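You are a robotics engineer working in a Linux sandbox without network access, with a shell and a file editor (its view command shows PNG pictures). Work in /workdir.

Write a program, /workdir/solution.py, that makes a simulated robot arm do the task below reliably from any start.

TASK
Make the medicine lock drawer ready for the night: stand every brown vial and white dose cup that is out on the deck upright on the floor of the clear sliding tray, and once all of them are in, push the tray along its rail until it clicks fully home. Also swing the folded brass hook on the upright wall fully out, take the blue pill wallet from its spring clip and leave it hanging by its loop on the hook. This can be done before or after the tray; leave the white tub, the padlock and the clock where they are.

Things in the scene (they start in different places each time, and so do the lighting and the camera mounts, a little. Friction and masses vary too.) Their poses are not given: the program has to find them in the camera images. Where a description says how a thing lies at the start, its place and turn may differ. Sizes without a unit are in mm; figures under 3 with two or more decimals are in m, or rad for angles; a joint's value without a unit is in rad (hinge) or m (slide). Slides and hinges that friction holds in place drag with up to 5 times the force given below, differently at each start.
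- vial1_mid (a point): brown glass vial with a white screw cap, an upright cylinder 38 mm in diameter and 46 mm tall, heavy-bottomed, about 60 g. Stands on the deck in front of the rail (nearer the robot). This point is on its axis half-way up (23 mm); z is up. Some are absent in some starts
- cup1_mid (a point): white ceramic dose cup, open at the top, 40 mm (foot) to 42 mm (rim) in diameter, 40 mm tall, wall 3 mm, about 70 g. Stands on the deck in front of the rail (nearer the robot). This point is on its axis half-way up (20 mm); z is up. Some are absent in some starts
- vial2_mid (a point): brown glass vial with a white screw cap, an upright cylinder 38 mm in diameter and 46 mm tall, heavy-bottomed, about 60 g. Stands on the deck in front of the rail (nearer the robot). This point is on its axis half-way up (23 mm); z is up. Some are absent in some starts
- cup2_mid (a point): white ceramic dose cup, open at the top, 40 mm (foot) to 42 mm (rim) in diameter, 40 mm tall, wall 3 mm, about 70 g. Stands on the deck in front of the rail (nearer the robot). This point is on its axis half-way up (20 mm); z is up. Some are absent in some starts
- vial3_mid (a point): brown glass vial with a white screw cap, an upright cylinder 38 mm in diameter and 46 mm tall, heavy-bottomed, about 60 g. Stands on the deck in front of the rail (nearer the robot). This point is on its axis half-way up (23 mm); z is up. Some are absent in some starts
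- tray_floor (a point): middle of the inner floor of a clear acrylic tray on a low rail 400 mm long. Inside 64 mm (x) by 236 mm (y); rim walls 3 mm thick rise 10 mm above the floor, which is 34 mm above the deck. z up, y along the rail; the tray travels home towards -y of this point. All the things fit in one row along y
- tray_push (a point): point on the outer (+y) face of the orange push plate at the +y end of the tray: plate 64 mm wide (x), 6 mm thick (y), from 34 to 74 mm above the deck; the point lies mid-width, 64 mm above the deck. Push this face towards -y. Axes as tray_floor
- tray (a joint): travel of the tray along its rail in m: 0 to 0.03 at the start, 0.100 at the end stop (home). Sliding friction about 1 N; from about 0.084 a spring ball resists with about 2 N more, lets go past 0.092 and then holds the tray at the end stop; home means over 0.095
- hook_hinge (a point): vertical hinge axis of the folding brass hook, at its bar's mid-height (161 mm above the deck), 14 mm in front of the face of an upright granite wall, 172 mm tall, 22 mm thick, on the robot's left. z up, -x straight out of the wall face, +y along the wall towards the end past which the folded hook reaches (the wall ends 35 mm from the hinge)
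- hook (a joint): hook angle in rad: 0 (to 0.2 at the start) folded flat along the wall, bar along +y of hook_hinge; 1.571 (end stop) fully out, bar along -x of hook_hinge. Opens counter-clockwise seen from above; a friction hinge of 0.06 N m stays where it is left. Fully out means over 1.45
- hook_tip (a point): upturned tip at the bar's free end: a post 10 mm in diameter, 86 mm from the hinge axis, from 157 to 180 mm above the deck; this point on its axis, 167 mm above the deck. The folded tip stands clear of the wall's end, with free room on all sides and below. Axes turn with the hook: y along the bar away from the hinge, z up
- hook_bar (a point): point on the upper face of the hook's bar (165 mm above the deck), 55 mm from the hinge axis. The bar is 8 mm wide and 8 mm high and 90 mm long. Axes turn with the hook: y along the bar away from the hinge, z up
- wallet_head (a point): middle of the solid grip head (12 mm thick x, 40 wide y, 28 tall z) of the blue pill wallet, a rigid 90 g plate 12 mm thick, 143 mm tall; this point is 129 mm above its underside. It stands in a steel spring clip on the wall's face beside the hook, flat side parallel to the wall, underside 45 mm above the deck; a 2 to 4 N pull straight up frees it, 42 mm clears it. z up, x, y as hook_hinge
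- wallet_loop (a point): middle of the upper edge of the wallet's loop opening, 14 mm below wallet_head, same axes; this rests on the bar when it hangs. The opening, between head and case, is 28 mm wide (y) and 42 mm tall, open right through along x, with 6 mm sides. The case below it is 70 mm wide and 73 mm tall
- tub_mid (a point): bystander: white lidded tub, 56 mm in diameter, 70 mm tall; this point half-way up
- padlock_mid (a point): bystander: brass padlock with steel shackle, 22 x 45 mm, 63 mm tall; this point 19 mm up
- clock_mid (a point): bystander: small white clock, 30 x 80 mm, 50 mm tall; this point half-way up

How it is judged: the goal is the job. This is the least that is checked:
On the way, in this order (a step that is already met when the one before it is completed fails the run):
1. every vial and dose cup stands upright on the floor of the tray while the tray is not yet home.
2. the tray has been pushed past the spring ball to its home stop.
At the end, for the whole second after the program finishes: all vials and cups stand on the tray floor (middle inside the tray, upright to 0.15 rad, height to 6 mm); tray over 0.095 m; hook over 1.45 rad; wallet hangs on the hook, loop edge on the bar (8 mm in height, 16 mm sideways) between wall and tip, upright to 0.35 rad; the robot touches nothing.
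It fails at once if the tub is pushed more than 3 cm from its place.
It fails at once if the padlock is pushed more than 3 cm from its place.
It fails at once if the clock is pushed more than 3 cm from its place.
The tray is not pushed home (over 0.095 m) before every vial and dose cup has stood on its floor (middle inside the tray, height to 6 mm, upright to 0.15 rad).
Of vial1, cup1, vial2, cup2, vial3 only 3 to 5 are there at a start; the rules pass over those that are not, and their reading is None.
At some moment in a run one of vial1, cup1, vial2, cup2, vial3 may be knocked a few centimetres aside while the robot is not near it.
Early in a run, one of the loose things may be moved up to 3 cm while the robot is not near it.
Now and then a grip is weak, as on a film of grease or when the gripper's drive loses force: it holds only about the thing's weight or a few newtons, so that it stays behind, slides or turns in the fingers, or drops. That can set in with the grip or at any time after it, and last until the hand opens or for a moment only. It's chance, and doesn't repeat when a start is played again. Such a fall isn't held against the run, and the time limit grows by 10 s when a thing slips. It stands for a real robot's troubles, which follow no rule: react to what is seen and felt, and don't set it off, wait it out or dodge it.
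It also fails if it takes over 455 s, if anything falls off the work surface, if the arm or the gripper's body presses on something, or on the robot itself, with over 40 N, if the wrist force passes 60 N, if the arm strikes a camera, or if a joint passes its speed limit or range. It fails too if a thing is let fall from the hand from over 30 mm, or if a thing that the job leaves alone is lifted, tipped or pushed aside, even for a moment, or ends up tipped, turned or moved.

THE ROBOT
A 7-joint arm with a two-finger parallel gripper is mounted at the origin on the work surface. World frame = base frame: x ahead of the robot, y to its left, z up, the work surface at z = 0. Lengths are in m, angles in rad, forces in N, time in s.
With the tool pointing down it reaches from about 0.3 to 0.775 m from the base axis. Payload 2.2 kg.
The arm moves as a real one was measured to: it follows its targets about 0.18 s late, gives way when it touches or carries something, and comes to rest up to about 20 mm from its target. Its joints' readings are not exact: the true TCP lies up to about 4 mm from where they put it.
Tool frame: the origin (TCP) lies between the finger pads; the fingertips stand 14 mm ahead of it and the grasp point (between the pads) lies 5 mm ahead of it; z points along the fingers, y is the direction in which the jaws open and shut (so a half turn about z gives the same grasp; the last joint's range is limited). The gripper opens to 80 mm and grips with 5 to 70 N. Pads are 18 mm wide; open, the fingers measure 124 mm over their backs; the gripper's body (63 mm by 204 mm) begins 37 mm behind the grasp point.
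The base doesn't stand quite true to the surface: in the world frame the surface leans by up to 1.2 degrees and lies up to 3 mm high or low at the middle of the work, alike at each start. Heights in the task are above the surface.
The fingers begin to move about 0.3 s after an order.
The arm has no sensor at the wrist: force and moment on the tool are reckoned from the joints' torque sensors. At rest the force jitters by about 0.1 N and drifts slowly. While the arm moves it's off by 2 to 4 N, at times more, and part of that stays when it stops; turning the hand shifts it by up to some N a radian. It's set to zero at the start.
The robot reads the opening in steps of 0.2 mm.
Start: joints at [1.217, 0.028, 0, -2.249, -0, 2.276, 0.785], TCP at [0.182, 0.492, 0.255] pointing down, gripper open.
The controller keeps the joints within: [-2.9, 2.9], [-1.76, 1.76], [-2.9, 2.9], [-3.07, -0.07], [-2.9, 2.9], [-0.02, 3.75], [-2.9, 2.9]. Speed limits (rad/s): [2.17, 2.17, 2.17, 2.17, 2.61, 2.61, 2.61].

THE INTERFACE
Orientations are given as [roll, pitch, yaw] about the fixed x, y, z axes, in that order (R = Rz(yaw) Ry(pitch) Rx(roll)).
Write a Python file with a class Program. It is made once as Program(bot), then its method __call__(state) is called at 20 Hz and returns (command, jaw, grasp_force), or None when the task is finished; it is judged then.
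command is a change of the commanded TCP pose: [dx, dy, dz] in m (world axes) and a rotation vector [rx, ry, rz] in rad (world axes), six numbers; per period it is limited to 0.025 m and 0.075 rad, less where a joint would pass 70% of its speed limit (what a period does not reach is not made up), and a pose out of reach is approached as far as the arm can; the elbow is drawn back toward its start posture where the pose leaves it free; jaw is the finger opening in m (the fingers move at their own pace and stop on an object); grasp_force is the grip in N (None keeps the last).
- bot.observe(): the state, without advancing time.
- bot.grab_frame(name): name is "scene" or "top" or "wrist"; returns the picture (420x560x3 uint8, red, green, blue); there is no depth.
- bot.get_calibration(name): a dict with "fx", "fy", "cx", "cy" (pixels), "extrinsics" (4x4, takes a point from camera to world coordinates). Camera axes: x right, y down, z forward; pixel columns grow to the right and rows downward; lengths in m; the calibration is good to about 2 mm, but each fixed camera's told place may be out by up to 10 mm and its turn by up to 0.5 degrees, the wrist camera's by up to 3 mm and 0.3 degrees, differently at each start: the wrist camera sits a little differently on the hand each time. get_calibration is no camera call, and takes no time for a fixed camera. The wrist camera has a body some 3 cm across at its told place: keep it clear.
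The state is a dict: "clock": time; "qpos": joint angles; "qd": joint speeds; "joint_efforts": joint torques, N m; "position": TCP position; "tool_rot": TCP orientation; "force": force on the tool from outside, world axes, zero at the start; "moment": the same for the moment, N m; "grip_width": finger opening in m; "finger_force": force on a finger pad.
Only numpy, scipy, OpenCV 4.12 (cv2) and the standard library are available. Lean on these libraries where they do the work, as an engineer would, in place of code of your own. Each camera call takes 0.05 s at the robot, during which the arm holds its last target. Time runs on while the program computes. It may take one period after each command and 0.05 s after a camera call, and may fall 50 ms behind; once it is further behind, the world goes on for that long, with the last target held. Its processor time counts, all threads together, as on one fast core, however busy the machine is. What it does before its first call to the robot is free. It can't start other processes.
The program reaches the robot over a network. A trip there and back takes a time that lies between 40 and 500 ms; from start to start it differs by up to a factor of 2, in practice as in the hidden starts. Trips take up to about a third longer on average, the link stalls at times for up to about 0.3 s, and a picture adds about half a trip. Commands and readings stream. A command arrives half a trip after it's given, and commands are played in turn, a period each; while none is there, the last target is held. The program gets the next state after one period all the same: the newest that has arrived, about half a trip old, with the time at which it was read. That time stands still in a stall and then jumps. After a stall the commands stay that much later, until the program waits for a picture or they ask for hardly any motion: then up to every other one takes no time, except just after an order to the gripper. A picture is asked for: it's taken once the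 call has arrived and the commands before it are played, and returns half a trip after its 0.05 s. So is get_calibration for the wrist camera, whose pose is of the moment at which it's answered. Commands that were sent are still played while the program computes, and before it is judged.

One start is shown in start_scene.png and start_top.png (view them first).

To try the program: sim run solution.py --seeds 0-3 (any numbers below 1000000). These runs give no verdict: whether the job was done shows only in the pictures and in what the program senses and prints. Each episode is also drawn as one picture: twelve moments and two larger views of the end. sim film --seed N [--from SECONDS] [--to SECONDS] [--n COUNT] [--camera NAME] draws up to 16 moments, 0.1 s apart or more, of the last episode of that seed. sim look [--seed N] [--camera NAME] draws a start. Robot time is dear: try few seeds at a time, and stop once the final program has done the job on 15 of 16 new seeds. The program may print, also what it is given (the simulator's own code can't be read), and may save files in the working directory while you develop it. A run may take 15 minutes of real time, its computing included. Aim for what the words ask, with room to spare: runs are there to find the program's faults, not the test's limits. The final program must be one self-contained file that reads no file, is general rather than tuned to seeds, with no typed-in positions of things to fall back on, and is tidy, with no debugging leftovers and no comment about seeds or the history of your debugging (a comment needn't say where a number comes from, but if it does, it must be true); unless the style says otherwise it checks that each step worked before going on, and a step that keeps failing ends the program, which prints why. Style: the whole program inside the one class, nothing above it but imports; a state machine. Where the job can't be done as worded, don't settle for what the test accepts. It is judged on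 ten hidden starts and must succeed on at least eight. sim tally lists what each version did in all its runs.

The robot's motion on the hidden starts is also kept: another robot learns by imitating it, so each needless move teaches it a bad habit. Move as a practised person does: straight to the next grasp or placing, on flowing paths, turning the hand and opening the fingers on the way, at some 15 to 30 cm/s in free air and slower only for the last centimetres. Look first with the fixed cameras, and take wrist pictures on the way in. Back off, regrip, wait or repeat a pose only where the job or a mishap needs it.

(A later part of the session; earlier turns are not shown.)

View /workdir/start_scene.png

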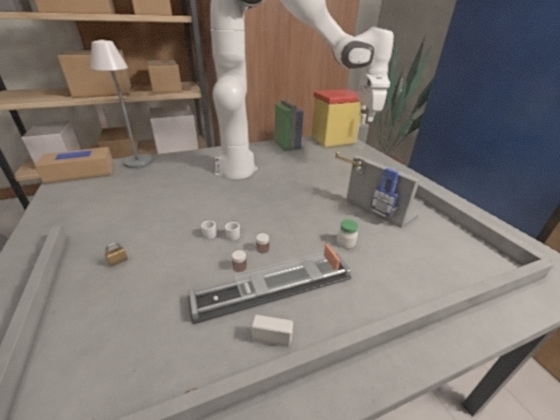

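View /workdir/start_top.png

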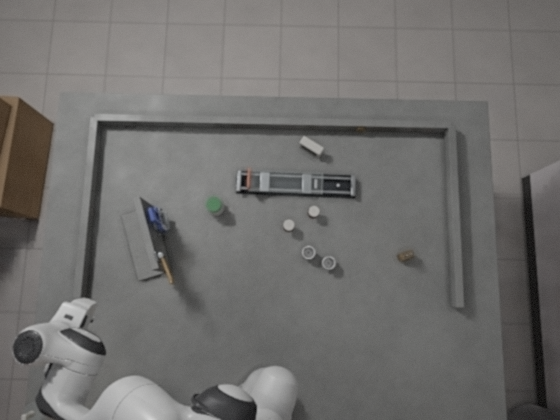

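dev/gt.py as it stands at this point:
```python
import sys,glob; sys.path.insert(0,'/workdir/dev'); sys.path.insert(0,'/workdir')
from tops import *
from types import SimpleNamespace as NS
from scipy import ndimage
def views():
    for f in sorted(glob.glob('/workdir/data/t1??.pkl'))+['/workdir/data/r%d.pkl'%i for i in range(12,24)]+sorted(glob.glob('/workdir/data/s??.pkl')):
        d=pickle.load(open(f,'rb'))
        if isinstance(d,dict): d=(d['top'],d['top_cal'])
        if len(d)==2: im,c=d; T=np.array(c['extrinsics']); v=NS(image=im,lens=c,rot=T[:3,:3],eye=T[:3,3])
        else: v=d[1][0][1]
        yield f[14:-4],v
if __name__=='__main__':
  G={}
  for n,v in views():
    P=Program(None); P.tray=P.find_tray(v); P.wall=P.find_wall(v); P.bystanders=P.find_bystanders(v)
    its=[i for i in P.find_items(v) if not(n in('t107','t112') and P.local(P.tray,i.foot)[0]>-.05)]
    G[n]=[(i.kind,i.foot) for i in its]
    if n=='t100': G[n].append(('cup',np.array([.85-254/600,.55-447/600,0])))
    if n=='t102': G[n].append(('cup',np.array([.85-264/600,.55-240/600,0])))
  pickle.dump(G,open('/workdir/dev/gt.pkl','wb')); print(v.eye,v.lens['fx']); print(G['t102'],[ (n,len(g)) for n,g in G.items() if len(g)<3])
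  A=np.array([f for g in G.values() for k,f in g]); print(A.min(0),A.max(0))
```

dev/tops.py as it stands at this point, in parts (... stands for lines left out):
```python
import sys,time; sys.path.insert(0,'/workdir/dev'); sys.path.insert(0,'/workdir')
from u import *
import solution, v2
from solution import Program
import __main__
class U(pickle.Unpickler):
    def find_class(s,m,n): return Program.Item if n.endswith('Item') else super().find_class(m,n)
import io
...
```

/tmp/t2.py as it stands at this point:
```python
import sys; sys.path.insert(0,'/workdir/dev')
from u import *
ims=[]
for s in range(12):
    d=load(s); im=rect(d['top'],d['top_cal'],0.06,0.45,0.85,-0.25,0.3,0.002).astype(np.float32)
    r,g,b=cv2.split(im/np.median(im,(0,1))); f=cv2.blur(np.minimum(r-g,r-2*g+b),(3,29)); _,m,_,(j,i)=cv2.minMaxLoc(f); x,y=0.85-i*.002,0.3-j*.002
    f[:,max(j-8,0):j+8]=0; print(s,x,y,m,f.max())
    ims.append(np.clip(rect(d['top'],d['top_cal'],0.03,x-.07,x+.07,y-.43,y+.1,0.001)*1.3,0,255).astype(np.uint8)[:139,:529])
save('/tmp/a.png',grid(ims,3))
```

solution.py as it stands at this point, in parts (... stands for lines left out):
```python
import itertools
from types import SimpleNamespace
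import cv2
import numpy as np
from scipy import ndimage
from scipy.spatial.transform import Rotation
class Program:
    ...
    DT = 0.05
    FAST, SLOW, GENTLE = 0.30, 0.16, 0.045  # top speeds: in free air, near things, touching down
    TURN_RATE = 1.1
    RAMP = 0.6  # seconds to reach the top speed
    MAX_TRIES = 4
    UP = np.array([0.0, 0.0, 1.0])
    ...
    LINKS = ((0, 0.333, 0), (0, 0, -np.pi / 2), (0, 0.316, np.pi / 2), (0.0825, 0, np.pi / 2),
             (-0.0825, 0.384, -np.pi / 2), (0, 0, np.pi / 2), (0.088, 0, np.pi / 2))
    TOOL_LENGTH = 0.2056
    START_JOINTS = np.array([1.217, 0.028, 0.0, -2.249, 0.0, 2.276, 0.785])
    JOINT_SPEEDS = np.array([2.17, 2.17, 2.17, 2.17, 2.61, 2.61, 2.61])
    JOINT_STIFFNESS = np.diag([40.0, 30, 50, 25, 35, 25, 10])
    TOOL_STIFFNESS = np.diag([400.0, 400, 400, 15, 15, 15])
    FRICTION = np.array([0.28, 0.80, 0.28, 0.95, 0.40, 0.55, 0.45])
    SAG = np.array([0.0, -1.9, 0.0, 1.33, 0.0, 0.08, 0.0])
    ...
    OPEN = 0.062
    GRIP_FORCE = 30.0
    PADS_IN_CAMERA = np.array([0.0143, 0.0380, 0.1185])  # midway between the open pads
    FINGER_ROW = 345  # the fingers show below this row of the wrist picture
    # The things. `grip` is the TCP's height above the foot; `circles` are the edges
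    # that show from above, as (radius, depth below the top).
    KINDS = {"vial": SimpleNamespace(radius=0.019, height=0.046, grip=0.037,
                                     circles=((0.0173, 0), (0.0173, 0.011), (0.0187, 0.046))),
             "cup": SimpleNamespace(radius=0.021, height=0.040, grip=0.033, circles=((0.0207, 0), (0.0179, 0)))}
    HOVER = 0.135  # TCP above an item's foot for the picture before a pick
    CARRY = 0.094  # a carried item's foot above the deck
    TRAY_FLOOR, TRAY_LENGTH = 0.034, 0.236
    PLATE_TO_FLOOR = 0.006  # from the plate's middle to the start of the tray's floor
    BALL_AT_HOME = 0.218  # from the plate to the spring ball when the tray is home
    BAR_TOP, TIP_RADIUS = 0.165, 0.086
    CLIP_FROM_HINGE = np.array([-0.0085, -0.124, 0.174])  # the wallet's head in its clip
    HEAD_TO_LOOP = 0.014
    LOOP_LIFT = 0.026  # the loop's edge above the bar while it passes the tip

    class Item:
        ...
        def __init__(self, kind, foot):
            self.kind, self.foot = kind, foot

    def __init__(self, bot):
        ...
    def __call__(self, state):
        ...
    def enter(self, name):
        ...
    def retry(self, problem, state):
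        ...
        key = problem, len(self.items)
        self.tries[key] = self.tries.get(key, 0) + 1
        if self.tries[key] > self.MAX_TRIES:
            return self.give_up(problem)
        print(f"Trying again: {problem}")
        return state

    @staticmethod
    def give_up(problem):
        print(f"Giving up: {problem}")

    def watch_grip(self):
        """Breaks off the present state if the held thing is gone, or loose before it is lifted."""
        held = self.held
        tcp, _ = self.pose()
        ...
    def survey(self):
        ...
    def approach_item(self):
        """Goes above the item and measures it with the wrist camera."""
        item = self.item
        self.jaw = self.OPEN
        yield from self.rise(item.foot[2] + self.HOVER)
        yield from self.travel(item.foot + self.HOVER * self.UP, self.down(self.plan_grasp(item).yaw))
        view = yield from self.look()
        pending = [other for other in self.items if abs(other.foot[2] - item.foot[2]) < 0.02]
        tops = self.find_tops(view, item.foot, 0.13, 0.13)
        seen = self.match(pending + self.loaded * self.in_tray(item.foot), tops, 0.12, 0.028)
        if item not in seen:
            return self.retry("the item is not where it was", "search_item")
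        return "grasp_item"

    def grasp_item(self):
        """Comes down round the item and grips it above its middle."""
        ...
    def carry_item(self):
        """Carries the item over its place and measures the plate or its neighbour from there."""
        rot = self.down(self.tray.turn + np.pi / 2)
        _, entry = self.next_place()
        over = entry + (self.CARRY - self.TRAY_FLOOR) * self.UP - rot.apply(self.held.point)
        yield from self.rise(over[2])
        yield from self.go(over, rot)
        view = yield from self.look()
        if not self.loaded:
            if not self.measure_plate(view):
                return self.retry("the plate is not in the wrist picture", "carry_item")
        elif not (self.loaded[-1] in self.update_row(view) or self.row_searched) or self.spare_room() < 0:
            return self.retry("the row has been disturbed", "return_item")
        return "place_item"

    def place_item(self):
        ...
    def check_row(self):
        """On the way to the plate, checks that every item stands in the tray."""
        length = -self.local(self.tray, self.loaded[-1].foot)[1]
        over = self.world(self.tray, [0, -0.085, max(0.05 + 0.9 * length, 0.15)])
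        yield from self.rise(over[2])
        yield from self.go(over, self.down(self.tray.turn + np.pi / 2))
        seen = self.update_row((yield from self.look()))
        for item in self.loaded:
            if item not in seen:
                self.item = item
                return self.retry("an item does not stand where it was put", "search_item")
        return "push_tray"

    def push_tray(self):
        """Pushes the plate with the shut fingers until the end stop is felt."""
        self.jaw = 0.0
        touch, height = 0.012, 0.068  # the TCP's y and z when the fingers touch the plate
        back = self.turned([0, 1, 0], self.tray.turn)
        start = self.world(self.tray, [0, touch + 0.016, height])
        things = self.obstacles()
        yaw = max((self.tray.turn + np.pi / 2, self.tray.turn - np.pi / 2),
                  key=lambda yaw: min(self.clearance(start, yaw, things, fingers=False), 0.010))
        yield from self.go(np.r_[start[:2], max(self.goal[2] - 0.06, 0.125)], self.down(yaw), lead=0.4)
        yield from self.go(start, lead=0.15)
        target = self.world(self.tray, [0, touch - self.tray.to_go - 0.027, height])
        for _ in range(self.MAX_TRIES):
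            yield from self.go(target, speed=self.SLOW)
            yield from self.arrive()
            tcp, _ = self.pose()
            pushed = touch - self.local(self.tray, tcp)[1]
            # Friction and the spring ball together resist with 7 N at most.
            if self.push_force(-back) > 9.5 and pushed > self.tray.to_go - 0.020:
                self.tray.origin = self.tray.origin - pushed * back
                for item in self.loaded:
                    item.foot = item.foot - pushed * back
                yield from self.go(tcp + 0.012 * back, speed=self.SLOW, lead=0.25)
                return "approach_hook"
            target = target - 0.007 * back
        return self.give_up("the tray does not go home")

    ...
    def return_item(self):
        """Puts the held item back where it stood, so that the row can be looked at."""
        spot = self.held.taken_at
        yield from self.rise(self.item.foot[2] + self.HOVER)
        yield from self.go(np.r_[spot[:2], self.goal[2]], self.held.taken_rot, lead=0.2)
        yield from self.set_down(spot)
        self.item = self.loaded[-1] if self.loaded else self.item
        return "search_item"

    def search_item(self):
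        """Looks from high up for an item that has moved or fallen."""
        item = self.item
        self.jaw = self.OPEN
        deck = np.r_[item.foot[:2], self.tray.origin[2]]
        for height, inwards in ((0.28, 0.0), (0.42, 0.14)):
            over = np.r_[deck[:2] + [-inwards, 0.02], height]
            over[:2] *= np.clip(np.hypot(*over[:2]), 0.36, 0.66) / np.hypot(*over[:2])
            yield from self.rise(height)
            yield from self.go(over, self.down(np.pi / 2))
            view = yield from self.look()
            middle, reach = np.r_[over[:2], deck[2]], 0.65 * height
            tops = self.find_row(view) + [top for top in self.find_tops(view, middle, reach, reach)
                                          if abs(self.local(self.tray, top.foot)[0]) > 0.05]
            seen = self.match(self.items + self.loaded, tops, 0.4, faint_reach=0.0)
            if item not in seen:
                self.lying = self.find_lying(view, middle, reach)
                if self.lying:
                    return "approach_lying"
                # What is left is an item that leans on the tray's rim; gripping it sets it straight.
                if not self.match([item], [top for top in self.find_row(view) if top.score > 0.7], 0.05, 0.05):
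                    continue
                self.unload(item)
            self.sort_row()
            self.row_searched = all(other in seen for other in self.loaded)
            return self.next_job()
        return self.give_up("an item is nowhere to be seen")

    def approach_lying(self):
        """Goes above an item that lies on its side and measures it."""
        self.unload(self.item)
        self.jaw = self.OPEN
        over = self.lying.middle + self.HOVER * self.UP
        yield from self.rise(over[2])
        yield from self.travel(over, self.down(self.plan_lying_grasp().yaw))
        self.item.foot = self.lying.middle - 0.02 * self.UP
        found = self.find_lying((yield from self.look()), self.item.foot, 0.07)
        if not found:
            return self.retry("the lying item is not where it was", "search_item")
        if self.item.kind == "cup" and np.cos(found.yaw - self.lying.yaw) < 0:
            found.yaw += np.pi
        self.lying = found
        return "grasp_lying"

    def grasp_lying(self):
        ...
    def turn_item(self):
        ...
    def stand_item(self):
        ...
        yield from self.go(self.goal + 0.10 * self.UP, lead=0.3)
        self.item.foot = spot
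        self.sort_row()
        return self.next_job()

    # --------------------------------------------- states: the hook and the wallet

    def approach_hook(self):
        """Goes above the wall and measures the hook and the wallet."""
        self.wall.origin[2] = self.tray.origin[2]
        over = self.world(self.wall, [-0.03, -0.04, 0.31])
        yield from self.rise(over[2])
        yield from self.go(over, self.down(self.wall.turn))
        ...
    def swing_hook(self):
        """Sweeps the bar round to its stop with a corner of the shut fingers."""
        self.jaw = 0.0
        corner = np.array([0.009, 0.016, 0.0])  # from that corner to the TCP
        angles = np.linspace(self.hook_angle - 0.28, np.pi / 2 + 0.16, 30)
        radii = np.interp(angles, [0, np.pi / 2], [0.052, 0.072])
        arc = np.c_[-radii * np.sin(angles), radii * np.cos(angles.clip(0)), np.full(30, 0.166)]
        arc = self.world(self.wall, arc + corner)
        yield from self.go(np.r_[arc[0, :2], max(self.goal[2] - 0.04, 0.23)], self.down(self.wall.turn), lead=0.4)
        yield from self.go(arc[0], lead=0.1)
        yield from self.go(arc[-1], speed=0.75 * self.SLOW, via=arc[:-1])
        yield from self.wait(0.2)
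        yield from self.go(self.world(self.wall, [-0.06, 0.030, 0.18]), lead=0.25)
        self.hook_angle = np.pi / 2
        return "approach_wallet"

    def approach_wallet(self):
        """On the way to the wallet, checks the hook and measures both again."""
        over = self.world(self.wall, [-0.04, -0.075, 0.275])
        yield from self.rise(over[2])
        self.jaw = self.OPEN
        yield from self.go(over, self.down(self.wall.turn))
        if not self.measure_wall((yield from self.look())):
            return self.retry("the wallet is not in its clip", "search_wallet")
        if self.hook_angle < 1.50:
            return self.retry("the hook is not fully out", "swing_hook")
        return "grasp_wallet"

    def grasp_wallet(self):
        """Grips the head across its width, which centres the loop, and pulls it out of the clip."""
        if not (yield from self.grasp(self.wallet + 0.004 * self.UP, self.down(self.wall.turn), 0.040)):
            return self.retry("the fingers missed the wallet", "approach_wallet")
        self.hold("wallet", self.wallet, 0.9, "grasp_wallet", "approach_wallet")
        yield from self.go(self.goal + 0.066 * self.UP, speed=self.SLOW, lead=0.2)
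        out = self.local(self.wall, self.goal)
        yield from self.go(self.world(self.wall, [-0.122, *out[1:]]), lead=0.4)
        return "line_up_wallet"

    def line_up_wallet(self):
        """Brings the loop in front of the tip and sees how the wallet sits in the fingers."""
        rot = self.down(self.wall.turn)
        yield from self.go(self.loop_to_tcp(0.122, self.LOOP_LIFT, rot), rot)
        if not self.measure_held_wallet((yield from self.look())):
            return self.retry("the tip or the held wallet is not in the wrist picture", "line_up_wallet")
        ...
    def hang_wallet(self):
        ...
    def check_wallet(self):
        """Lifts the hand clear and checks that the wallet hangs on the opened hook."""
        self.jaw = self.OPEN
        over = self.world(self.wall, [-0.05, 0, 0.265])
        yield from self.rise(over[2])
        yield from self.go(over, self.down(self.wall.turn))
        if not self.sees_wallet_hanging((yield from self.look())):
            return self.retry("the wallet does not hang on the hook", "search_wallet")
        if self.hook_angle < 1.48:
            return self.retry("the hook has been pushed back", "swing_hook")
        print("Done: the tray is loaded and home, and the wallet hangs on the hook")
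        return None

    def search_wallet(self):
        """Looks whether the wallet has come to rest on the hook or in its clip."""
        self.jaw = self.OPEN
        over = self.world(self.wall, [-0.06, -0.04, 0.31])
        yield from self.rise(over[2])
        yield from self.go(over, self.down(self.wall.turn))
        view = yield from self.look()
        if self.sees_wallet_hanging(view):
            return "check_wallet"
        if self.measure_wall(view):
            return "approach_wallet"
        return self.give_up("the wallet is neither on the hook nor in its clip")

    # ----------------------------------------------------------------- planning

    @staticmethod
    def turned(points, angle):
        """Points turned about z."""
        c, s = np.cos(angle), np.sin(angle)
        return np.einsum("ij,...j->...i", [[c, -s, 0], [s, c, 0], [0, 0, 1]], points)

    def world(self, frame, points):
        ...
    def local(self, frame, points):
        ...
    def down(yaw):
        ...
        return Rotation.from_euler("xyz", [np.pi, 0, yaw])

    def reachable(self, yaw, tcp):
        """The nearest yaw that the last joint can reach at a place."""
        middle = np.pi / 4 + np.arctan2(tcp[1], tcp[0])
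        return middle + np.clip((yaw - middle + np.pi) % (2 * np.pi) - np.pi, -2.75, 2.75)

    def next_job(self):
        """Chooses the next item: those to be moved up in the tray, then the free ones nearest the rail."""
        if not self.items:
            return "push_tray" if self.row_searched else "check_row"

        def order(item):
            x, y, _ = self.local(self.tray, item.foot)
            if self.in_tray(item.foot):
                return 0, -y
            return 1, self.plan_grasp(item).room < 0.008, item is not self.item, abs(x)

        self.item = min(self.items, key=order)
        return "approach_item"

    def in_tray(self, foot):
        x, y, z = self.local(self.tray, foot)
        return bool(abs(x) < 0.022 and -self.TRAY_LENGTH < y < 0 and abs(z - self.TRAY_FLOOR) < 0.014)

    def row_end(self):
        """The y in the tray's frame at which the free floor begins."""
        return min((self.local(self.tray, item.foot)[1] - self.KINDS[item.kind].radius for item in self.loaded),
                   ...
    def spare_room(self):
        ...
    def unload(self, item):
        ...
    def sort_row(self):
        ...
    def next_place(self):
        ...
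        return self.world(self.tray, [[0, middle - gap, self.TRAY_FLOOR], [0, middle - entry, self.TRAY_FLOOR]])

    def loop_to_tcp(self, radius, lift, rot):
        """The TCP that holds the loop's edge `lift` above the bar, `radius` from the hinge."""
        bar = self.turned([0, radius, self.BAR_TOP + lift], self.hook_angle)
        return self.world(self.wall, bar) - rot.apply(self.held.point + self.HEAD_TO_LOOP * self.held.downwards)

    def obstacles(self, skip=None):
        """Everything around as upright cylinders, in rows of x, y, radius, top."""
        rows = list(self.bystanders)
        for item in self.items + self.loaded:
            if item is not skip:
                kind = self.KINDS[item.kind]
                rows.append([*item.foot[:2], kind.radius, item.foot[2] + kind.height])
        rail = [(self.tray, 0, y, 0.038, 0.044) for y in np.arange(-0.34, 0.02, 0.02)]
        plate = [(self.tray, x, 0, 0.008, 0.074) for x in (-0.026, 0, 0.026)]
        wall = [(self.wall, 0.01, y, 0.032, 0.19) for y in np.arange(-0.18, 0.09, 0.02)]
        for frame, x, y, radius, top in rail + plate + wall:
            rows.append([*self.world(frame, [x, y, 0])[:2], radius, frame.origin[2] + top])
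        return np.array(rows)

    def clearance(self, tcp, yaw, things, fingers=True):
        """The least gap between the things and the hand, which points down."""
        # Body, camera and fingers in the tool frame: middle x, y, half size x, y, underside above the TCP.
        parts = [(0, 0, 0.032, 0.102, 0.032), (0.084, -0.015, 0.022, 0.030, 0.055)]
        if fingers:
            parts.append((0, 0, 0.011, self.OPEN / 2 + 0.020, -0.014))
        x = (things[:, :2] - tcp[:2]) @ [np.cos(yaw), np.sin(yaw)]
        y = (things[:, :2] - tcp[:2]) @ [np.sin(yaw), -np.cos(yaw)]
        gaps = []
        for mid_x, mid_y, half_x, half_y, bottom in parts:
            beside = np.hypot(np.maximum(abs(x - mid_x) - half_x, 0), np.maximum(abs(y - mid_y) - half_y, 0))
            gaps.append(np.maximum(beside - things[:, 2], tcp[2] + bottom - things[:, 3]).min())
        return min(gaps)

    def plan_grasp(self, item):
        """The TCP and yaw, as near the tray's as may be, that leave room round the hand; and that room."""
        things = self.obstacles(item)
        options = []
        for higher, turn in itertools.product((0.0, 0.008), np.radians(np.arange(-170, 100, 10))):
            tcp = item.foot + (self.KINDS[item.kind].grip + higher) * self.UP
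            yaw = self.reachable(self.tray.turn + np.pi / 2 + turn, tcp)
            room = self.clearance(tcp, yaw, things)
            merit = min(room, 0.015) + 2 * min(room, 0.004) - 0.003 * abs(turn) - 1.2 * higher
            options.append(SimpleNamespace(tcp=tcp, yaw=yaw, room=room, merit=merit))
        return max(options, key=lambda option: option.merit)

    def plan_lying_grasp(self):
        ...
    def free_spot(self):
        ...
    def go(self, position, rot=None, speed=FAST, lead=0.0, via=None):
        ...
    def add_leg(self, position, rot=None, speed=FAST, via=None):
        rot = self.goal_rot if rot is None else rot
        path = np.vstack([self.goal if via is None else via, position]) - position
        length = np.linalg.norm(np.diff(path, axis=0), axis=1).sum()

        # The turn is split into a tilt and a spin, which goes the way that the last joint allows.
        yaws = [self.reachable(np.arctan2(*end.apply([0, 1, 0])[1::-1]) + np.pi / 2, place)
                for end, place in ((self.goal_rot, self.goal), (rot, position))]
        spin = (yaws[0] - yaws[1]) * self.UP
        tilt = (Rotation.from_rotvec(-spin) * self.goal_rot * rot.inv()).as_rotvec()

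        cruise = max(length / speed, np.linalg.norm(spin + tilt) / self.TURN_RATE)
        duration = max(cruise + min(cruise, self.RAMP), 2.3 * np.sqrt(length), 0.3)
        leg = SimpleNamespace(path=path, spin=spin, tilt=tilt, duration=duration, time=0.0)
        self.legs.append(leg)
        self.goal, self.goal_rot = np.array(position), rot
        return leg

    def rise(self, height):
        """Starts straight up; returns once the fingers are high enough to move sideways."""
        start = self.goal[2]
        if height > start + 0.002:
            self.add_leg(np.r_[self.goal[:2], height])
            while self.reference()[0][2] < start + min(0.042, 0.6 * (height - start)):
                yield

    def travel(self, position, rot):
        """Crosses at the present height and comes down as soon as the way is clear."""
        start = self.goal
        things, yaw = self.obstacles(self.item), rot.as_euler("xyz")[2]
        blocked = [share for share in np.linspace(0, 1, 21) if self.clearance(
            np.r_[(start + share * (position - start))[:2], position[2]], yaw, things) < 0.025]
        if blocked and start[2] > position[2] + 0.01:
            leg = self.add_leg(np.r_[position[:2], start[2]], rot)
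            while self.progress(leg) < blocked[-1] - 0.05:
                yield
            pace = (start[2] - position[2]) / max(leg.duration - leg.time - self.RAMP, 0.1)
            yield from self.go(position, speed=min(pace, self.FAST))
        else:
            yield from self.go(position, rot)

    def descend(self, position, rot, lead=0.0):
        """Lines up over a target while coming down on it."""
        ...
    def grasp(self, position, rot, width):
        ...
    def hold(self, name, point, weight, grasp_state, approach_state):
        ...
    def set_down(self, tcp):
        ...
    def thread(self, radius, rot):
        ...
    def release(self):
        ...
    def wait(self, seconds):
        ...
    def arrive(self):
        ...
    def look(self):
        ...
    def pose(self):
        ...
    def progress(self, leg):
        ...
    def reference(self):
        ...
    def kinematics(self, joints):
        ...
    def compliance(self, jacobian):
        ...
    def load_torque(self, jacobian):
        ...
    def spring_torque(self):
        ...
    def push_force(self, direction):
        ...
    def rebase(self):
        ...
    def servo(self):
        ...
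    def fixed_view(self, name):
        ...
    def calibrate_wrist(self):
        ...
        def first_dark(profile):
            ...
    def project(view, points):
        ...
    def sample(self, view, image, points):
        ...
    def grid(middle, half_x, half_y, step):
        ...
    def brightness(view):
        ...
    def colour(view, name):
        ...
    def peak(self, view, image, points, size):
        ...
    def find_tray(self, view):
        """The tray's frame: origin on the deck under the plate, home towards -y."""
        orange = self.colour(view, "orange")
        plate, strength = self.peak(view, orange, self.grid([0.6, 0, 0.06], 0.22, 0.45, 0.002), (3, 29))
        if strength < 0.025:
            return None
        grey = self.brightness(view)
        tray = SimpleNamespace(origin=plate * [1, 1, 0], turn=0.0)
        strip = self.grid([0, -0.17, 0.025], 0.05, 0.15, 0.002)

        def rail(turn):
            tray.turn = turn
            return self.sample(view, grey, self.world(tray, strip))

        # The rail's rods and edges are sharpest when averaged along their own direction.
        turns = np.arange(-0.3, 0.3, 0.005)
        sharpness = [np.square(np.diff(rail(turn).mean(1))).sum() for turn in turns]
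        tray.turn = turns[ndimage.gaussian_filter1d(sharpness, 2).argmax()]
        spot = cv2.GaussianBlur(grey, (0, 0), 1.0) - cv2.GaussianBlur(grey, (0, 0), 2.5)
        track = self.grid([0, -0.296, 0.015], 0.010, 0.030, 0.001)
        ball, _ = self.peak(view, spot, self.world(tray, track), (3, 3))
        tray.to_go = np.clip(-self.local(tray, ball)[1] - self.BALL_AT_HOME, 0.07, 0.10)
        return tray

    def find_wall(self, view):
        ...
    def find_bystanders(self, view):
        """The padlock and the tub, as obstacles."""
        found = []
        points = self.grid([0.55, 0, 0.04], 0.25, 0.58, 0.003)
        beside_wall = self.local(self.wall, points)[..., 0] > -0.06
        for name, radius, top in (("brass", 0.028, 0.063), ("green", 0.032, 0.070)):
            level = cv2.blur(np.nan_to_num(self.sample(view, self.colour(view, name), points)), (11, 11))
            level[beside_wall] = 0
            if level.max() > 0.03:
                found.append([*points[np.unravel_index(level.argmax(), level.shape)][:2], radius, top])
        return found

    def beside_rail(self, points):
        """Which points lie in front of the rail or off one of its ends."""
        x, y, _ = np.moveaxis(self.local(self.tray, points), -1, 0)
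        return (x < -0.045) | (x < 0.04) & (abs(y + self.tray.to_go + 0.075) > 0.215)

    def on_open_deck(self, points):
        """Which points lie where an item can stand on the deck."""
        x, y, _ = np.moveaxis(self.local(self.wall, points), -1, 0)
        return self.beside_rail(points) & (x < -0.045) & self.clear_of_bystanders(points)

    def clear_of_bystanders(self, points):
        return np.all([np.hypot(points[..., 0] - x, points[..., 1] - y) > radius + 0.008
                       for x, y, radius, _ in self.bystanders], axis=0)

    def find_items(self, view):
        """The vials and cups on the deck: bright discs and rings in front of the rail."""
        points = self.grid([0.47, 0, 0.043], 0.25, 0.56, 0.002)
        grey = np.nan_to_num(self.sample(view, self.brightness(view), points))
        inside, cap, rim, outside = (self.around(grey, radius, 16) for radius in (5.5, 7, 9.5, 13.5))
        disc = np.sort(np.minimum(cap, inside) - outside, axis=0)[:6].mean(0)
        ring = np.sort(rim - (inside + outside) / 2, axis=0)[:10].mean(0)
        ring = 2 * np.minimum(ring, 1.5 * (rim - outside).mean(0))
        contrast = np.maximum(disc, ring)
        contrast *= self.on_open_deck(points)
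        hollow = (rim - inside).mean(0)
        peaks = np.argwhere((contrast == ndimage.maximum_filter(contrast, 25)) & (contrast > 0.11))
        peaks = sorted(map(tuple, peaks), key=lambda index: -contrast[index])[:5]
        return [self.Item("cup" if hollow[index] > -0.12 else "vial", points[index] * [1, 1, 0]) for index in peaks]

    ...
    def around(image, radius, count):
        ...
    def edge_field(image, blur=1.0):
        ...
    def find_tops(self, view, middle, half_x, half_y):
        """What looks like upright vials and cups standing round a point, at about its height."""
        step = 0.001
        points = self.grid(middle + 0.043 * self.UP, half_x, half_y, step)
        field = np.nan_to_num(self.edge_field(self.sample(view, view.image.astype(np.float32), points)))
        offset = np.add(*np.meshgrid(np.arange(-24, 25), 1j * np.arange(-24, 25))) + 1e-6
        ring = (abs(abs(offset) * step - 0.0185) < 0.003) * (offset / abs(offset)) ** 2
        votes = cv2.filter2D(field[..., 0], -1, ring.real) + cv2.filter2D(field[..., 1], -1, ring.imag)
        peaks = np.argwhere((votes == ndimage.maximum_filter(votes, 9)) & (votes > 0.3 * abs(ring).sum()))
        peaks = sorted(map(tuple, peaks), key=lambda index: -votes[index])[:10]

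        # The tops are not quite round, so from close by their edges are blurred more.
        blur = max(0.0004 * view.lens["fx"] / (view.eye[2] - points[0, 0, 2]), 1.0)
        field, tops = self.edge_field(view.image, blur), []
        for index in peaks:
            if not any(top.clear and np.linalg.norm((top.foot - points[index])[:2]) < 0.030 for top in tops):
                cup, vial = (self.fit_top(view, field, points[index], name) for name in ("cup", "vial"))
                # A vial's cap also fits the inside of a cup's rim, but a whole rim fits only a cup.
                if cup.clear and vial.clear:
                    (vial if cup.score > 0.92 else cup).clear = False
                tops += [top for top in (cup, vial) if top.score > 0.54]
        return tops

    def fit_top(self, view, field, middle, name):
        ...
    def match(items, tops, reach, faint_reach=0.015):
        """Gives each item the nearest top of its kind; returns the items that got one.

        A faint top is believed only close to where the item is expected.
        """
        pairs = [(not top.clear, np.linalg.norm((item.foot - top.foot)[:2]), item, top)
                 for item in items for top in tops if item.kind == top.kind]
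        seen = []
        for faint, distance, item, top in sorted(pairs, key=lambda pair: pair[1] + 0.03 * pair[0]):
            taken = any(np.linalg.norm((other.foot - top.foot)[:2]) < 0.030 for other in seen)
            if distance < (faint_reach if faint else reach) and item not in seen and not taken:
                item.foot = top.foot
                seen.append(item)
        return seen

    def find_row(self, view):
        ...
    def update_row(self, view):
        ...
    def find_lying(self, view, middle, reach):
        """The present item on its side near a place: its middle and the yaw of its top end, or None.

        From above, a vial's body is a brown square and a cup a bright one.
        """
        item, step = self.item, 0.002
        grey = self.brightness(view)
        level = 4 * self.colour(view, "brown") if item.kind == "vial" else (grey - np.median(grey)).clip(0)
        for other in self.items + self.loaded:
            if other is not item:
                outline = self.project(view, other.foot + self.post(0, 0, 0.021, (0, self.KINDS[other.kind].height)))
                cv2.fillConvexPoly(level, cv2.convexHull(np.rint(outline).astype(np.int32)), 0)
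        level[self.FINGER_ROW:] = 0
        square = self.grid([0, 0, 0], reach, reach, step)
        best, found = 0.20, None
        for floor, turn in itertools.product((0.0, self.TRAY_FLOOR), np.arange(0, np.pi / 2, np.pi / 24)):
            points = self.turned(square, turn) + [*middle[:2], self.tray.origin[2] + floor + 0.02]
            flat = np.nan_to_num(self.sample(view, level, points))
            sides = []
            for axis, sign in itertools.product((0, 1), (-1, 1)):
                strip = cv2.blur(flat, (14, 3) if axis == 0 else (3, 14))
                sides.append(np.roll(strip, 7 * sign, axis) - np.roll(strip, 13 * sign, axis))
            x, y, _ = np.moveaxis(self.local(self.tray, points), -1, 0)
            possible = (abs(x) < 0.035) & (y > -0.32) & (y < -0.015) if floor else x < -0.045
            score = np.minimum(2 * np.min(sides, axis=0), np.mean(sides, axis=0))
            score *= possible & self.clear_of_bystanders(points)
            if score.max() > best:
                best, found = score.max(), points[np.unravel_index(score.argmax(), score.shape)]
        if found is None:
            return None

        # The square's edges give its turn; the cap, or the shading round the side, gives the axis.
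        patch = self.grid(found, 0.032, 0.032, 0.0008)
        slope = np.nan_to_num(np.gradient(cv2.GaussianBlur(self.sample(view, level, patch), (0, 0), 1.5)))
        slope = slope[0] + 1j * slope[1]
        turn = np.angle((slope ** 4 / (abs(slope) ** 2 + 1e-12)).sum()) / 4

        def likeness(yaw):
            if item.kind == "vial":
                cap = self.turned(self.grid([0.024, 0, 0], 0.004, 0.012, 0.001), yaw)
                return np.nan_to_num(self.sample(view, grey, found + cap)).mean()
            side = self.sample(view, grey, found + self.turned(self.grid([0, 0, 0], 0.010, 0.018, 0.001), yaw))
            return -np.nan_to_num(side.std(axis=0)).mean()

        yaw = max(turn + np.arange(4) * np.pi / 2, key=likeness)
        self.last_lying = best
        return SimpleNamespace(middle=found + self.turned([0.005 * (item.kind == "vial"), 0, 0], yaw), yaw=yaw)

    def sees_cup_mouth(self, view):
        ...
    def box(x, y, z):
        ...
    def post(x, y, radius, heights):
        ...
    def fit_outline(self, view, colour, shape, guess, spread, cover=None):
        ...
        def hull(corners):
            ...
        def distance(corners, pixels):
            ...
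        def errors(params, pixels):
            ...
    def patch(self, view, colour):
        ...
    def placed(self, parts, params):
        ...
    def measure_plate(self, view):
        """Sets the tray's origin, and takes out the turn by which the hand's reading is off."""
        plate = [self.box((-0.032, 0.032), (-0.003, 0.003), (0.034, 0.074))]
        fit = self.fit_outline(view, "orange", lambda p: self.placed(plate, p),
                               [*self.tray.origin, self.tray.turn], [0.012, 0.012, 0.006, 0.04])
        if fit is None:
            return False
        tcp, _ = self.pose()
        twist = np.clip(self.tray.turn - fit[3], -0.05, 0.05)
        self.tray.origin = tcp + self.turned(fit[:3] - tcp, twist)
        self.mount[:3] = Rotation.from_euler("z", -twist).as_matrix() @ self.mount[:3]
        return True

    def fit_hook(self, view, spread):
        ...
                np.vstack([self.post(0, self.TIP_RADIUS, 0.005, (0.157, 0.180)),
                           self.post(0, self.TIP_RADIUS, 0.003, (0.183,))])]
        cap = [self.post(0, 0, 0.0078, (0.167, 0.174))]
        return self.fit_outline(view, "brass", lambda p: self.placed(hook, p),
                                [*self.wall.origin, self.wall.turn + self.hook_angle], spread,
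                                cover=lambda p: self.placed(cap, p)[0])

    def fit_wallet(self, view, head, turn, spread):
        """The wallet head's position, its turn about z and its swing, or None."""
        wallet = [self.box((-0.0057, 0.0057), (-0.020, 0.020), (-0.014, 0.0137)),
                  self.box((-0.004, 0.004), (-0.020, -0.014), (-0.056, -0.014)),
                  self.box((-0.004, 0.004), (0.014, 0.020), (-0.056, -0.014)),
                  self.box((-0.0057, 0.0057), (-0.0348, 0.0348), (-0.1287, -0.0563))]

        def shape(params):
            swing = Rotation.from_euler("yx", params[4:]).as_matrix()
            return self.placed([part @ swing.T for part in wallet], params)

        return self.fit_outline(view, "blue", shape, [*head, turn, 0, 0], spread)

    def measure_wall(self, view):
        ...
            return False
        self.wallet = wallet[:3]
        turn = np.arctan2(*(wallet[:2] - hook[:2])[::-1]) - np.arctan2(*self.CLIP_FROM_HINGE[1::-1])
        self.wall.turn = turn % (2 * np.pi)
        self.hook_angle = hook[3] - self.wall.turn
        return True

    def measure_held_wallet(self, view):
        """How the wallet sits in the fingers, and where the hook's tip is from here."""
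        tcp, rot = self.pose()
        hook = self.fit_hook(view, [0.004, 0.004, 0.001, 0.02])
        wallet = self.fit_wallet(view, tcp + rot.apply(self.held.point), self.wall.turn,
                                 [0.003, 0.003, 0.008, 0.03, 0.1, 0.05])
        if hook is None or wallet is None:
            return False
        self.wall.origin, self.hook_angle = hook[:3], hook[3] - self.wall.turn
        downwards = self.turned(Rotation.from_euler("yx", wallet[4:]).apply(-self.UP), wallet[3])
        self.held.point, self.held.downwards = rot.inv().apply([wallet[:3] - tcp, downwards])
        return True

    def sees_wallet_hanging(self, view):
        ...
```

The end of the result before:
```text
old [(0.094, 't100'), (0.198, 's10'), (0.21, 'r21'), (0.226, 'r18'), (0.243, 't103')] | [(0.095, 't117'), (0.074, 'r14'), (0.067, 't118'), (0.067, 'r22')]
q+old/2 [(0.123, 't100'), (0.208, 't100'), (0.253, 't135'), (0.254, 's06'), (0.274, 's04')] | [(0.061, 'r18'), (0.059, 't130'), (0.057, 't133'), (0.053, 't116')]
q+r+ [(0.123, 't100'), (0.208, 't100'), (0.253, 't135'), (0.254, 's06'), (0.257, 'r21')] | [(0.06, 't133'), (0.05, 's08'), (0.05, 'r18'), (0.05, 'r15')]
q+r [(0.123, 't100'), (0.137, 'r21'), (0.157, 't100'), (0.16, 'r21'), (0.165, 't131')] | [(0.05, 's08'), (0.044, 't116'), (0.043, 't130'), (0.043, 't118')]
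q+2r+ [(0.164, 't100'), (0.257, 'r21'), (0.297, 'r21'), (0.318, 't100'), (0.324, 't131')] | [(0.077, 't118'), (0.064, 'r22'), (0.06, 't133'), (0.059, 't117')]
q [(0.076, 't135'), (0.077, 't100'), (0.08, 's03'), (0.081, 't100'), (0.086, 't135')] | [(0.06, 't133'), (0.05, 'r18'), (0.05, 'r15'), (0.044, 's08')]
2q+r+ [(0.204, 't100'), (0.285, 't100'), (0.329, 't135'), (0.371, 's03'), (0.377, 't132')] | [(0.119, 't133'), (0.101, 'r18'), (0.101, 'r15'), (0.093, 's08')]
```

```bash
cd /workdir && python3 - <<'P'
s=open('solution.py').read()
def rep(a,b):
    global s
    assert s.count(a)==1,(a,s.count(a)); s=s.replace(a,b)
def between(a,b,new):
    global s
    assert s.count(a)==1,a; i=s.index(a); j=s.index(b,i); s=s[:i]+new+s[j:]

# survey
between('''        points = self.grid([0.47, 0, 0.043], 0.25, 0.56, 0.002)''','''    @staticmethod
    def around''','''        points = self.grid([0.47, 0, 0.043], 0.21, 0.52, 0.002)
        grey = np.nan_to_num(self.sample(view, self.brightness(view), points))
        inside, rim, outside = (self.around(grey, radius, 16) for radius in (5.5, 9.5, 13.5))
        quarters = ndimage.uniform_filter1d(np.maximum(rim, inside) - outside, 4, axis=0, mode="wrap")
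        ring = np.sort(rim - (inside + outside) / 2, axis=0)[:10].mean(0)
        contrast = (quarters.min(0) + 2 * ring.clip(0)) * self.on_open_deck(points)
        hollow = (rim - inside).mean(0)
        items = []
        while len(items) < 5 and contrast.max() > 0.11:
            index = np.unravel_index(contrast.argmax(), contrast.shape)
            items.append(self.Item("cup" if hollow[index] > -0.12 else "vial", points[index] * [1, 1, 0]))
            contrast[np.linalg.norm(points - points[index], axis=2) < 0.046] = 0
        return items

''')
between('''    def beside_rail(self, points):''','''    def find_items''','''    def on_open_deck(self, points):
        """Which points lie in front of the rail or off its ends, clear of the wall and the bystanders."""
        x, y, _ = np.moveaxis(self.local(self.tray, points), -1, 0)
        free = (x < -0.055) | (x < 0.04) & (abs(y + self.tray.to_go + 0.075) > 0.22)
        x, y, _ = np.moveaxis(self.local(self.wall, points), -1, 0)
        free &= (x < -0.04) | (x < 0.10) & (y > 0.06)
        for x, y, radius, _ in self.bystanders:
            free &= np.hypot(points[..., 0] - x, points[..., 1] - y) > radius + 0.008
        return free

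''')
rep('''            possible = (abs(x) < 0.035) & (y > -0.32) & (y < -0.015) if floor else x < -0.045
''','''            possible = (abs(x) < 0.035) & (y > -0.32) & (y < -0.015) if floor else self.on_open_deck(points)
''')
rep('''            score = np.minimum(2 * np.min(sides, axis=0), np.mean(sides, axis=0))
            score *= possible & self.clear_of_bystanders(points)
''','''            score = possible * np.minimum(2 * np.min(sides, axis=0), np.mean(sides, axis=0))
''')
between('''        points = self.grid([0.55, 0, 0.04], 0.25, 0.58, 0.003)''','''            if level.max() > 0.03''','''        for name, seen_at, radius, top in (("brass", 0.03, 0.028, 0.063), ("green", 0.07, 0.032, 0.070)):
            points = self.grid([0.55, 0, seen_at], 0.25, 0.58, 0.003)
            level = cv2.blur(np.nan_to_num(self.sample(view, self.colour(view, name), points)), (11, 11))
            if name == "brass":
                level[self.local(self.wall, points)[..., 0] > -0.08] = 0  # the hook is brass too
''')
rep('''        return found

    def on_open''','''        return np.reshape(found, (-1, 4))

    def on_open''')
rep("origin=plate * [1, 1, 0], turn=0.0)","origin=(plate - [0, 0.005, 0]) * [1, 1, 0], turn=0.0)")
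rep("BALL_AT_HOME = 0.218","BALL_AT_HOME = 0.213")
rep("self.grid([0, -0.296, 0.015]","self.grid([0, -0.295, 0.015]")

# alignment
rep('''            self.kind, self.foot = kind, foot
''','''            self.kind, self.foot = kind, foot
            self.measured = False  # by the wrist camera
''')
rep('''                item.foot = top.foot
                seen''','''                item.foot, item.measured = top.foot, True
                seen''')
rep('''        yield from self.rise(item.foot[2] + self.HOVER)
        yield from self.travel(item.foot + self.HOVER * self.UP, self.down(self.plan_grasp(item).yaw))
        view = yield from self.look()
''','''        yield from self.travel(item.foot + self.HOVER * self.UP, self.down(self.plan_grasp(item).yaw))
        view = yield from self.look()
        expected, first = item.foot, not any(other.measured for other in self.items + self.loaded)
''')
rep('''"search_item")
        return "grasp_item"
''','''"search_item")
        if first and np.linalg.norm(item.foot - expected) < 0.03:
            self.shift_layout(item.foot - expected)
        return "grasp_item"
''')
rep('''        self.tray.origin = tcp + self.turned(fit[:3] - tcp, twist)
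''','''        origin = tcp + self.turned(fit[:3] - tcp, twist)
        self.shift_layout(origin - self.tray.origin)
        self.tray.origin = origin
''')
rep('''    def next_job(self):
        """Chooses the next item: those to be moved up in the tray, then the free ones nearest the rail."""
''','''    def shift_layout(self, error):
        """Corrects what only the top camera has seen by the error found in one of the things."""
        error = error * [1, 1, 0]
        self.tray.origin, self.wall.origin = self.tray.origin + error, self.wall.origin + error
        self.bystanders[:, :2] += error[:2]
        for item in self.items:
            if not item.measured:
                item.foot = item.foot + error

    def next_job(self):
        """Chooses the next item: those to be moved up in the tray, then the free ones nearest the rail.

        The hook is opened first if it is in the way of that item.
        """
''')
rep('''        self.item = min(self.items, key=order)
''','''        self.item = min(self.items, key=order)
        room = self.plan_grasp(self.item).room
        if room < 0.004 and self.plan_grasp(self.item, hook_out=True).room > room + 0.002:
            return "approach_hook"
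''')
rep('''                return "approach_hook"
            target''','''                return "approach_hook" if self.hook_angle < 1.0 else "approach_wallet"
            target''')
rep('''        self.hook_angle = np.pi / 2
        return "approach_wallet"
''','''        self.hook_angle = np.pi / 2
        if self.items:
            yield from self.rise(self.OVER_WALL)
            return self.next_job()
        return "approach_wallet"
''')
rep('''    def obstacles(self, skip=None):''','''    def obstacles(self, skip=None, hook_out=False):''')
rep('''        wall = [(self.wall, 0.01, y, 0.032, 0.19) for y in np.arange(-0.18, 0.09, 0.02)]
        for frame, x, y, radius, top in rail + plate + wall:
''','''        wall = [(self.wall, 0.025, y, 0.017, 0.172) for y in np.linspace(-0.175, 0.028, 18)]
        wallet = [(self.wall, -0.004, y, 0.017, 0.188) for y in np.linspace(-0.152, -0.096, 6)]
        bar = SimpleNamespace(origin=self.wall.origin, turn=self.wall.turn + (np.pi / 2 if hook_out else self.hook_angle))
        hook = [(bar, 0, y, 0.011, 0.183) for y in np.linspace(0, self.TIP_RADIUS, 9)]
        for frame, x, y, radius, top in rail + plate + wall + wallet + hook:
''')
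rep('''        # Body, camera and fingers in''','''        # Body, wrist, camera and fingers in''')
rep('''(0, 0, 0.032, 0.102, 0.032), (0.084''','''(0, 0, 0.032, 0.102, 0.032), (0, 0, 0.046, 0.030, 0.098), (0.084''')
rep('''    def plan_grasp(self, item):''','''    def plan_grasp(self, item, hook_out=False):''')
rep('''        things = self.obstacles(item)
        options''','''        things = self.obstacles(item, hook_out)
        options''')
rep('''    TRAY_FLOOR, TRAY_LENGTH''','''    OVER_WALL = 0.24  # TCP height at which the fingers and an item in them clear the wallet
    TRAY_FLOOR, TRAY_LENGTH''')

# motion
rep('''        yaws = [self.reachable(np.arctan2(*end.apply([0, 1, 0])[1::-1]) + np.pi / 2, place)
                for end, place in ((self.goal_rot, self.goal), (rot, position))]
        spin = (yaws[0] - yaws[1]) * self.UP
''','''        spin = (self.yaw(self.goal_rot, self.goal) - self.yaw(rot, position)) * self.UP
''')
rep('''    def shift_layout(self, error):''','''    def yaw(self, rot, tcp):
        return self.reachable(np.arctan2(*rot.apply([0, 1, 0])[1::-1]) + np.pi / 2, tcp)

    def shift_layout(self, error):''')
between('''        start = self.goal[2]
        if height >''','''            pace =''','''        start = self.goal[2]
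        if height > start + 0.002:
            free = start + min(0.042, 0.6 * (height - start))
            if self.local(self.wall, self.goal)[0] > -0.15:
                free = max(free, min(height, self.OVER_WALL) - 0.025)
            self.add_leg(np.r_[self.goal[:2], height])
            while self.reference()[0][2] < free:
                yield

    def travel(self, position, rot):
        """Rises, crosses above the wall if that is in the way, and comes down as soon as the way is clear."""
        things, shares = self.obstacles(self.item), np.linspace(0, 1, 21)
        path = np.linspace(np.r_[self.goal[:2], position[2]], position, len(shares))
        yaws = np.linspace(self.yaw(self.goal_rot, self.goal), self.yaw(rot, position), len(shares))
        gaps = np.array([self.clearance(tcp, yaw, things) for tcp, yaw in zip(path, yaws)])
        in_the_way = gaps.min() < min(0.015, gaps[0] - 0.003, gaps[-1] - 0.003)
        yield from self.rise(self.OVER_WALL if in_the_way else position[2])
        start, blocked = self.goal, shares[gaps < 0.025]
        if len(blocked) and start[2] > position[2] + 0.01:
            leg = self.add_leg(np.r_[position[:2], start[2]], rot)
            while self.progress(leg) < blocked[-1] - 0.05:
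                yield
''')
rep('''        yield from self.rise(over[2])
        yield from self.go(over, rot)
        view = yield from self.look()
        if not self.loaded''','''        yield from self.travel(over, rot)
        view = yield from self.look()
        if not self.loaded''')
rep('''        yield from self.rise(over[2])
        yield from self.travel(over, self.down(self.plan_lying''','''        yield from self.travel(over, self.down(self.plan_lying''')
rep('''        yield from self.rise(self.item.foot[2] + self.HOVER)
        yield from self.go(np.r_[spot[:2], self.goal[2]], self.held.taken_rot, lead=0.2)
''','''        yield from self.travel(np.r_[spot[:2], self.item.foot[2] + self.HOVER], self.held.taken_rot)
''')

# cups are hollow
rep('''                # A vial's cap also fits the inside of a cup's rim, but a whole rim fits only a cup.
                if cup.clear and vial.clear:
                    (vial if cup.score > 0.92 else cup).clear = False
                tops += [top for top in (cup, vial) if top.score > 0.54]
        return tops
''','''                # Either outline may fit both kinds, but a cap is evenly lit and the inside of a cup is not.
                if cup.score > 0.54 and self.shading(view, grey, cup) > 0.04:
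                    tops.append(cup)
                if vial.score > 0.54 and not (cup.score > 0.66 and self.shading(view, grey, vial) > 0.08):
                    tops.append(vial)
        return tops

    def shading(self, view, grey, top):
        """How much the brightness within a top strays from an even slope."""
        spots = self.grid([0, 0, 0], 0.014, 0.014, 0.001)
        levels = self.sample(view, grey, spots + top.foot + self.KINDS[top.kind].height * self.UP)
        inside = (np.linalg.norm(spots, axis=2) < 0.014) & np.isfinite(levels)
        plane, levels = spots[inside] + self.UP, levels[inside]
        return np.std(levels - plane @ np.linalg.lstsq(plane, levels, rcond=None)[0]) if inside.any() else 0.0
''')
rep('''        field, tops = self.edge_field(view.image, blur), []
''','''        field, grey = self.edge_field(view.image, blur), cv2.GaussianBlur(self.brightness(view), (0, 0), 1.2)
        tops = []
''')
rep('''                if not self.match([item], [top for top in self.find_row(view) if top.score > 0.7], 0.05, 0.05):
''','''                leaning = [top for top in self.find_row(view) if top.score > 0.7
                           and all(np.linalg.norm((top.foot - other.foot)[:2]) > 0.03 for other in seen)]
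                if not self.match([item], leaning, 0.05, 0.05):
''')

# wallet askew in its clip
rep('''        over = self.world(self.wall, [-0.06, -0.04, 0.31])''','''        over = self.world(self.wall, [-0.07, -0.085, 0.30])''')
rep('''        if self.measure_wall(view):
            return "approach_wallet"
''','''        if self.measure_loose_wallet(view):
            return "grasp_wallet"
''')
rep('''0.9, "grasp_wallet", "approach_wallet")''','''0.9, "grasp_wallet", "search_wallet")''')
rep('''"the fingers missed the wallet", "approach_wallet")''','''"the fingers missed the wallet", "search_wallet")''')
between('''    def fit_wallet(''','''        wallet = [''','''    def fit_wallet(self, view, head, turn, spread, pivot=0.0):
        """The wallet head's position, its turn about z and its swing, or None.

        The spread of the position is that of the point `pivot` below the head.
        """
''')
rep('''            return self.placed([part @ swing.T for part in wallet], params)

        return self.fit_outline(view, "blue", shape, [*head, turn, 0, 0], spread)
''','''            return self.placed([(part + pivot * self.UP) @ swing.T for part in wallet], params)

        fit = self.fit_outline(view, "blue", shape, [*(head - pivot * self.UP), turn, 0, 0], spread)
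        if fit is not None:
            fit[:3] += self.turned(Rotation.from_euler("yx", fit[4:]).apply(pivot * self.UP), fit[3])
        return fit
''')
rep('''    def measure_held_wallet(''','''    def measure_loose_wallet(self, view):
        """The wallet's head when it has slid back into its clip, where it may sit high and askew."""
        for lift in (0.0, 0.015, 0.03):
            head = self.world(self.wall, self.CLIP_FROM_HINGE + lift * self.UP)
            wallet = self.fit_wallet(view, head, self.wall.turn, [0.003, 0.003, 0.01, 0.03, 0.05, 0.15], pivot=0.10)
            if wallet is not None:
                self.wallet = wallet[:3]
                return True
        return False

    def measure_held_wallet(''')
open('solution.py','w').write(s)
P
cd dev; cat > chk.py <<'P'
from gt import *
G=pickle.load(open('gt.pkl','rb'))
for n,v in views():
    P=Program(None); P.tray=P.find_tray(v); P.wall=P.find_wall(v); P.bystanders=P.find_bystanders(v); P.items=P.find_items(v)
    ok=len(P.items)==len(G[n]) and all(any(i.kind==k and np.linalg.norm(i.foot-f)<.012 for i in P.items) for k,f in G[n])
    if not ok or len(P.bystanders)!=2: print(n,'BAD',[(i.kind,i.foot) for i in P.items],P.bystanders)
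    notes=[]; P.goal_rot=P.down(.43)
    def trav(p,rot):
        P.legs=[]; z=0
        for _ in P.travel(p,rot):
            for l in P.legs: l.time+=.05
            P.legs=[l for l in P.legs if l.time<l.duration]
            t,r=P.reference(); z=max(z,t[2]); th=P.obstacles(P.item); c=P.clearance(t,P.yaw(r,t),th[th[:,3]>.1])
            if c<.008 and not any(isinstance(x,tuple) and x[1]<=round(c*1e3) for x in notes): notes.append(('path',round(c*1e3)))
        if .2<z<.245: notes.append('high')
    while P.items:
        st=P.next_job()
        if st=='approach_hook': notes.append('hook first'); P.hook_angle=np.pi/2; P.goal=P.world(P.wall,[-.06,.03,.24]); P.goal_rot=P.down(P.wall.turn); continue
        pl=P.plan_grasp(P.item); trav(P.item.foot+[0,0,.135],P.down(pl.yaw)); P.goal=pl.tcp
        if pl.room<.01: notes.append('room %d'%(pl.room*1e3))
        place,entry=P.next_place(); rot=P.down(P.tray.turn+np.pi/2); trav(entry+[0,0,.097],rot); P.goal=place+[0,0,.035]
        th=P.obstacles(P.item); c=P.clearance(P.goal,P.tray.turn+np.pi/2,th[th[:,3]>.1])
        if c<.02: notes.append('place %d'%(c*1e3))
        P.item.foot=place; P.items.remove(P.item); P.loaded.append(P.item)
    start=P.world(P.tray,[0,.028,.068]); c=[int(P.clearance(start,P.tray.turn+s*np.pi/2,P.obstacles(),False)*1e3) for s in(1,-1)]
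    if c[0]<10: notes.append('push %s'%c)
    if notes: print(n,notes)
P
python3 chk.py; cd ..; cat > dev/wall3.py <<'P'
import sys; sys.path.insert(0,'/workdir/dev'); sys.path.insert(0,'/workdir')
from tops import *
ims=[]
for f in sys.argv[1:]:
    log,views,fits=pickle.load(open(f,'rb')); P=Program(None); first=None; c=0
    for k,(n,v,st,pk) in enumerate(views):
        if n=='line_up_wallet' and first is None or n=='search_wallet' and first is None: first=pk
        if n in('search_wallet','approach_wallet') and first and c<2:
            c+=1; P.tray,P.wall,P.items,P.loaded,P.item,P.held,P.hook_angle,P.wallet=loads(first); w0=P.wallet
            r=P.measure_loose_wallet(v); print(f,k,r,P.turned(P.wallet-w0,-P.wall.turn)*1e3,P.last_fit[1]); im=v.image.copy()
            for p in P.last_fit[0]: cv2.polylines(im,[np.rint(cv2.convexHull(Program.project(v,p).astype(np.float32))).astype(np.int32)],True,(0,255,0),1)
            ims.append(im)
save('/tmp/a.png',grid(ims,4))
P
python3 dev/wall3.py data/r2[013].pkl data/w*.pkl; python3 dev/tops.py data/r1[2-9].pkl data/r2[013].pkl > /tmp/t1.txt; grep MISS /tmp/t1.txt | cut -c1-200
```

View /tmp/a.png

```text
t101 ['high', 'high']
t102 ['hook first', ('path', 6), ('path', 3), 'high', 'room 2', 'high', 'push [-11, 20]']
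t103 ['push [-17, 20]']
t107 ['room 6']
t122 ['push [-17, 20]']
t125 ['room 8']
t127 [('path', 7), ('path', 6), 'room -8', ('path', -8), 'push [4, 25]']
r18 ['room 6', ('path', 6), 'push [-6, 25]']
r20 ['room 8']
data/r20.pkl 16 True [ 1.2449 -0.9088 32.4139] 0.3176470588235294
data/r20.pkl 17 True [ -3.7118 -11.8179  12.6996] 14.45045045045045
data/r21.pkl 17 False [0. 0. 0.] 2.296137339055794
data/r23.pkl 24 False [0. 0. 0.] 0.2631578947368421
18 3 appro 0.18s MISS [] other [('cup', 0.64), ('vial', 0.56), ('cup', 0.61), ('vial', 0.71), ('vial', 0.71)]
18 4 searc 0.16s MISS [] other [('cup', 0.57), ('vial', 0.54)]
21 8 appro 0.21s MISS [] other [('vial', 0.58)]
21 11 searc 0.14s MISS [('cup', [1, -6, -2], 0.91)] other [('vial', 0.88), ('vial', 1.0), ('vial', 0.58)]
21 13 carry 0.17s MISS [] other [('vial', 0.98), ('vial', 0.56)]
23 18 searc 0.16s MISS [] other []
Traceback (most recent call last):
  File "/workdir/dev/wall3.py", line 10, in <module>
    r=P.measure_loose_wallet(v); print(f,k,r,P.turned(P.wallet-w0,-P.wall.turn)*1e3,P.last_fit[1]); im=v.image.copy()
                                                                                    ^^^^^^^^^^
AttributeError: 'Program' object has no attribute 'last_fit'
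```

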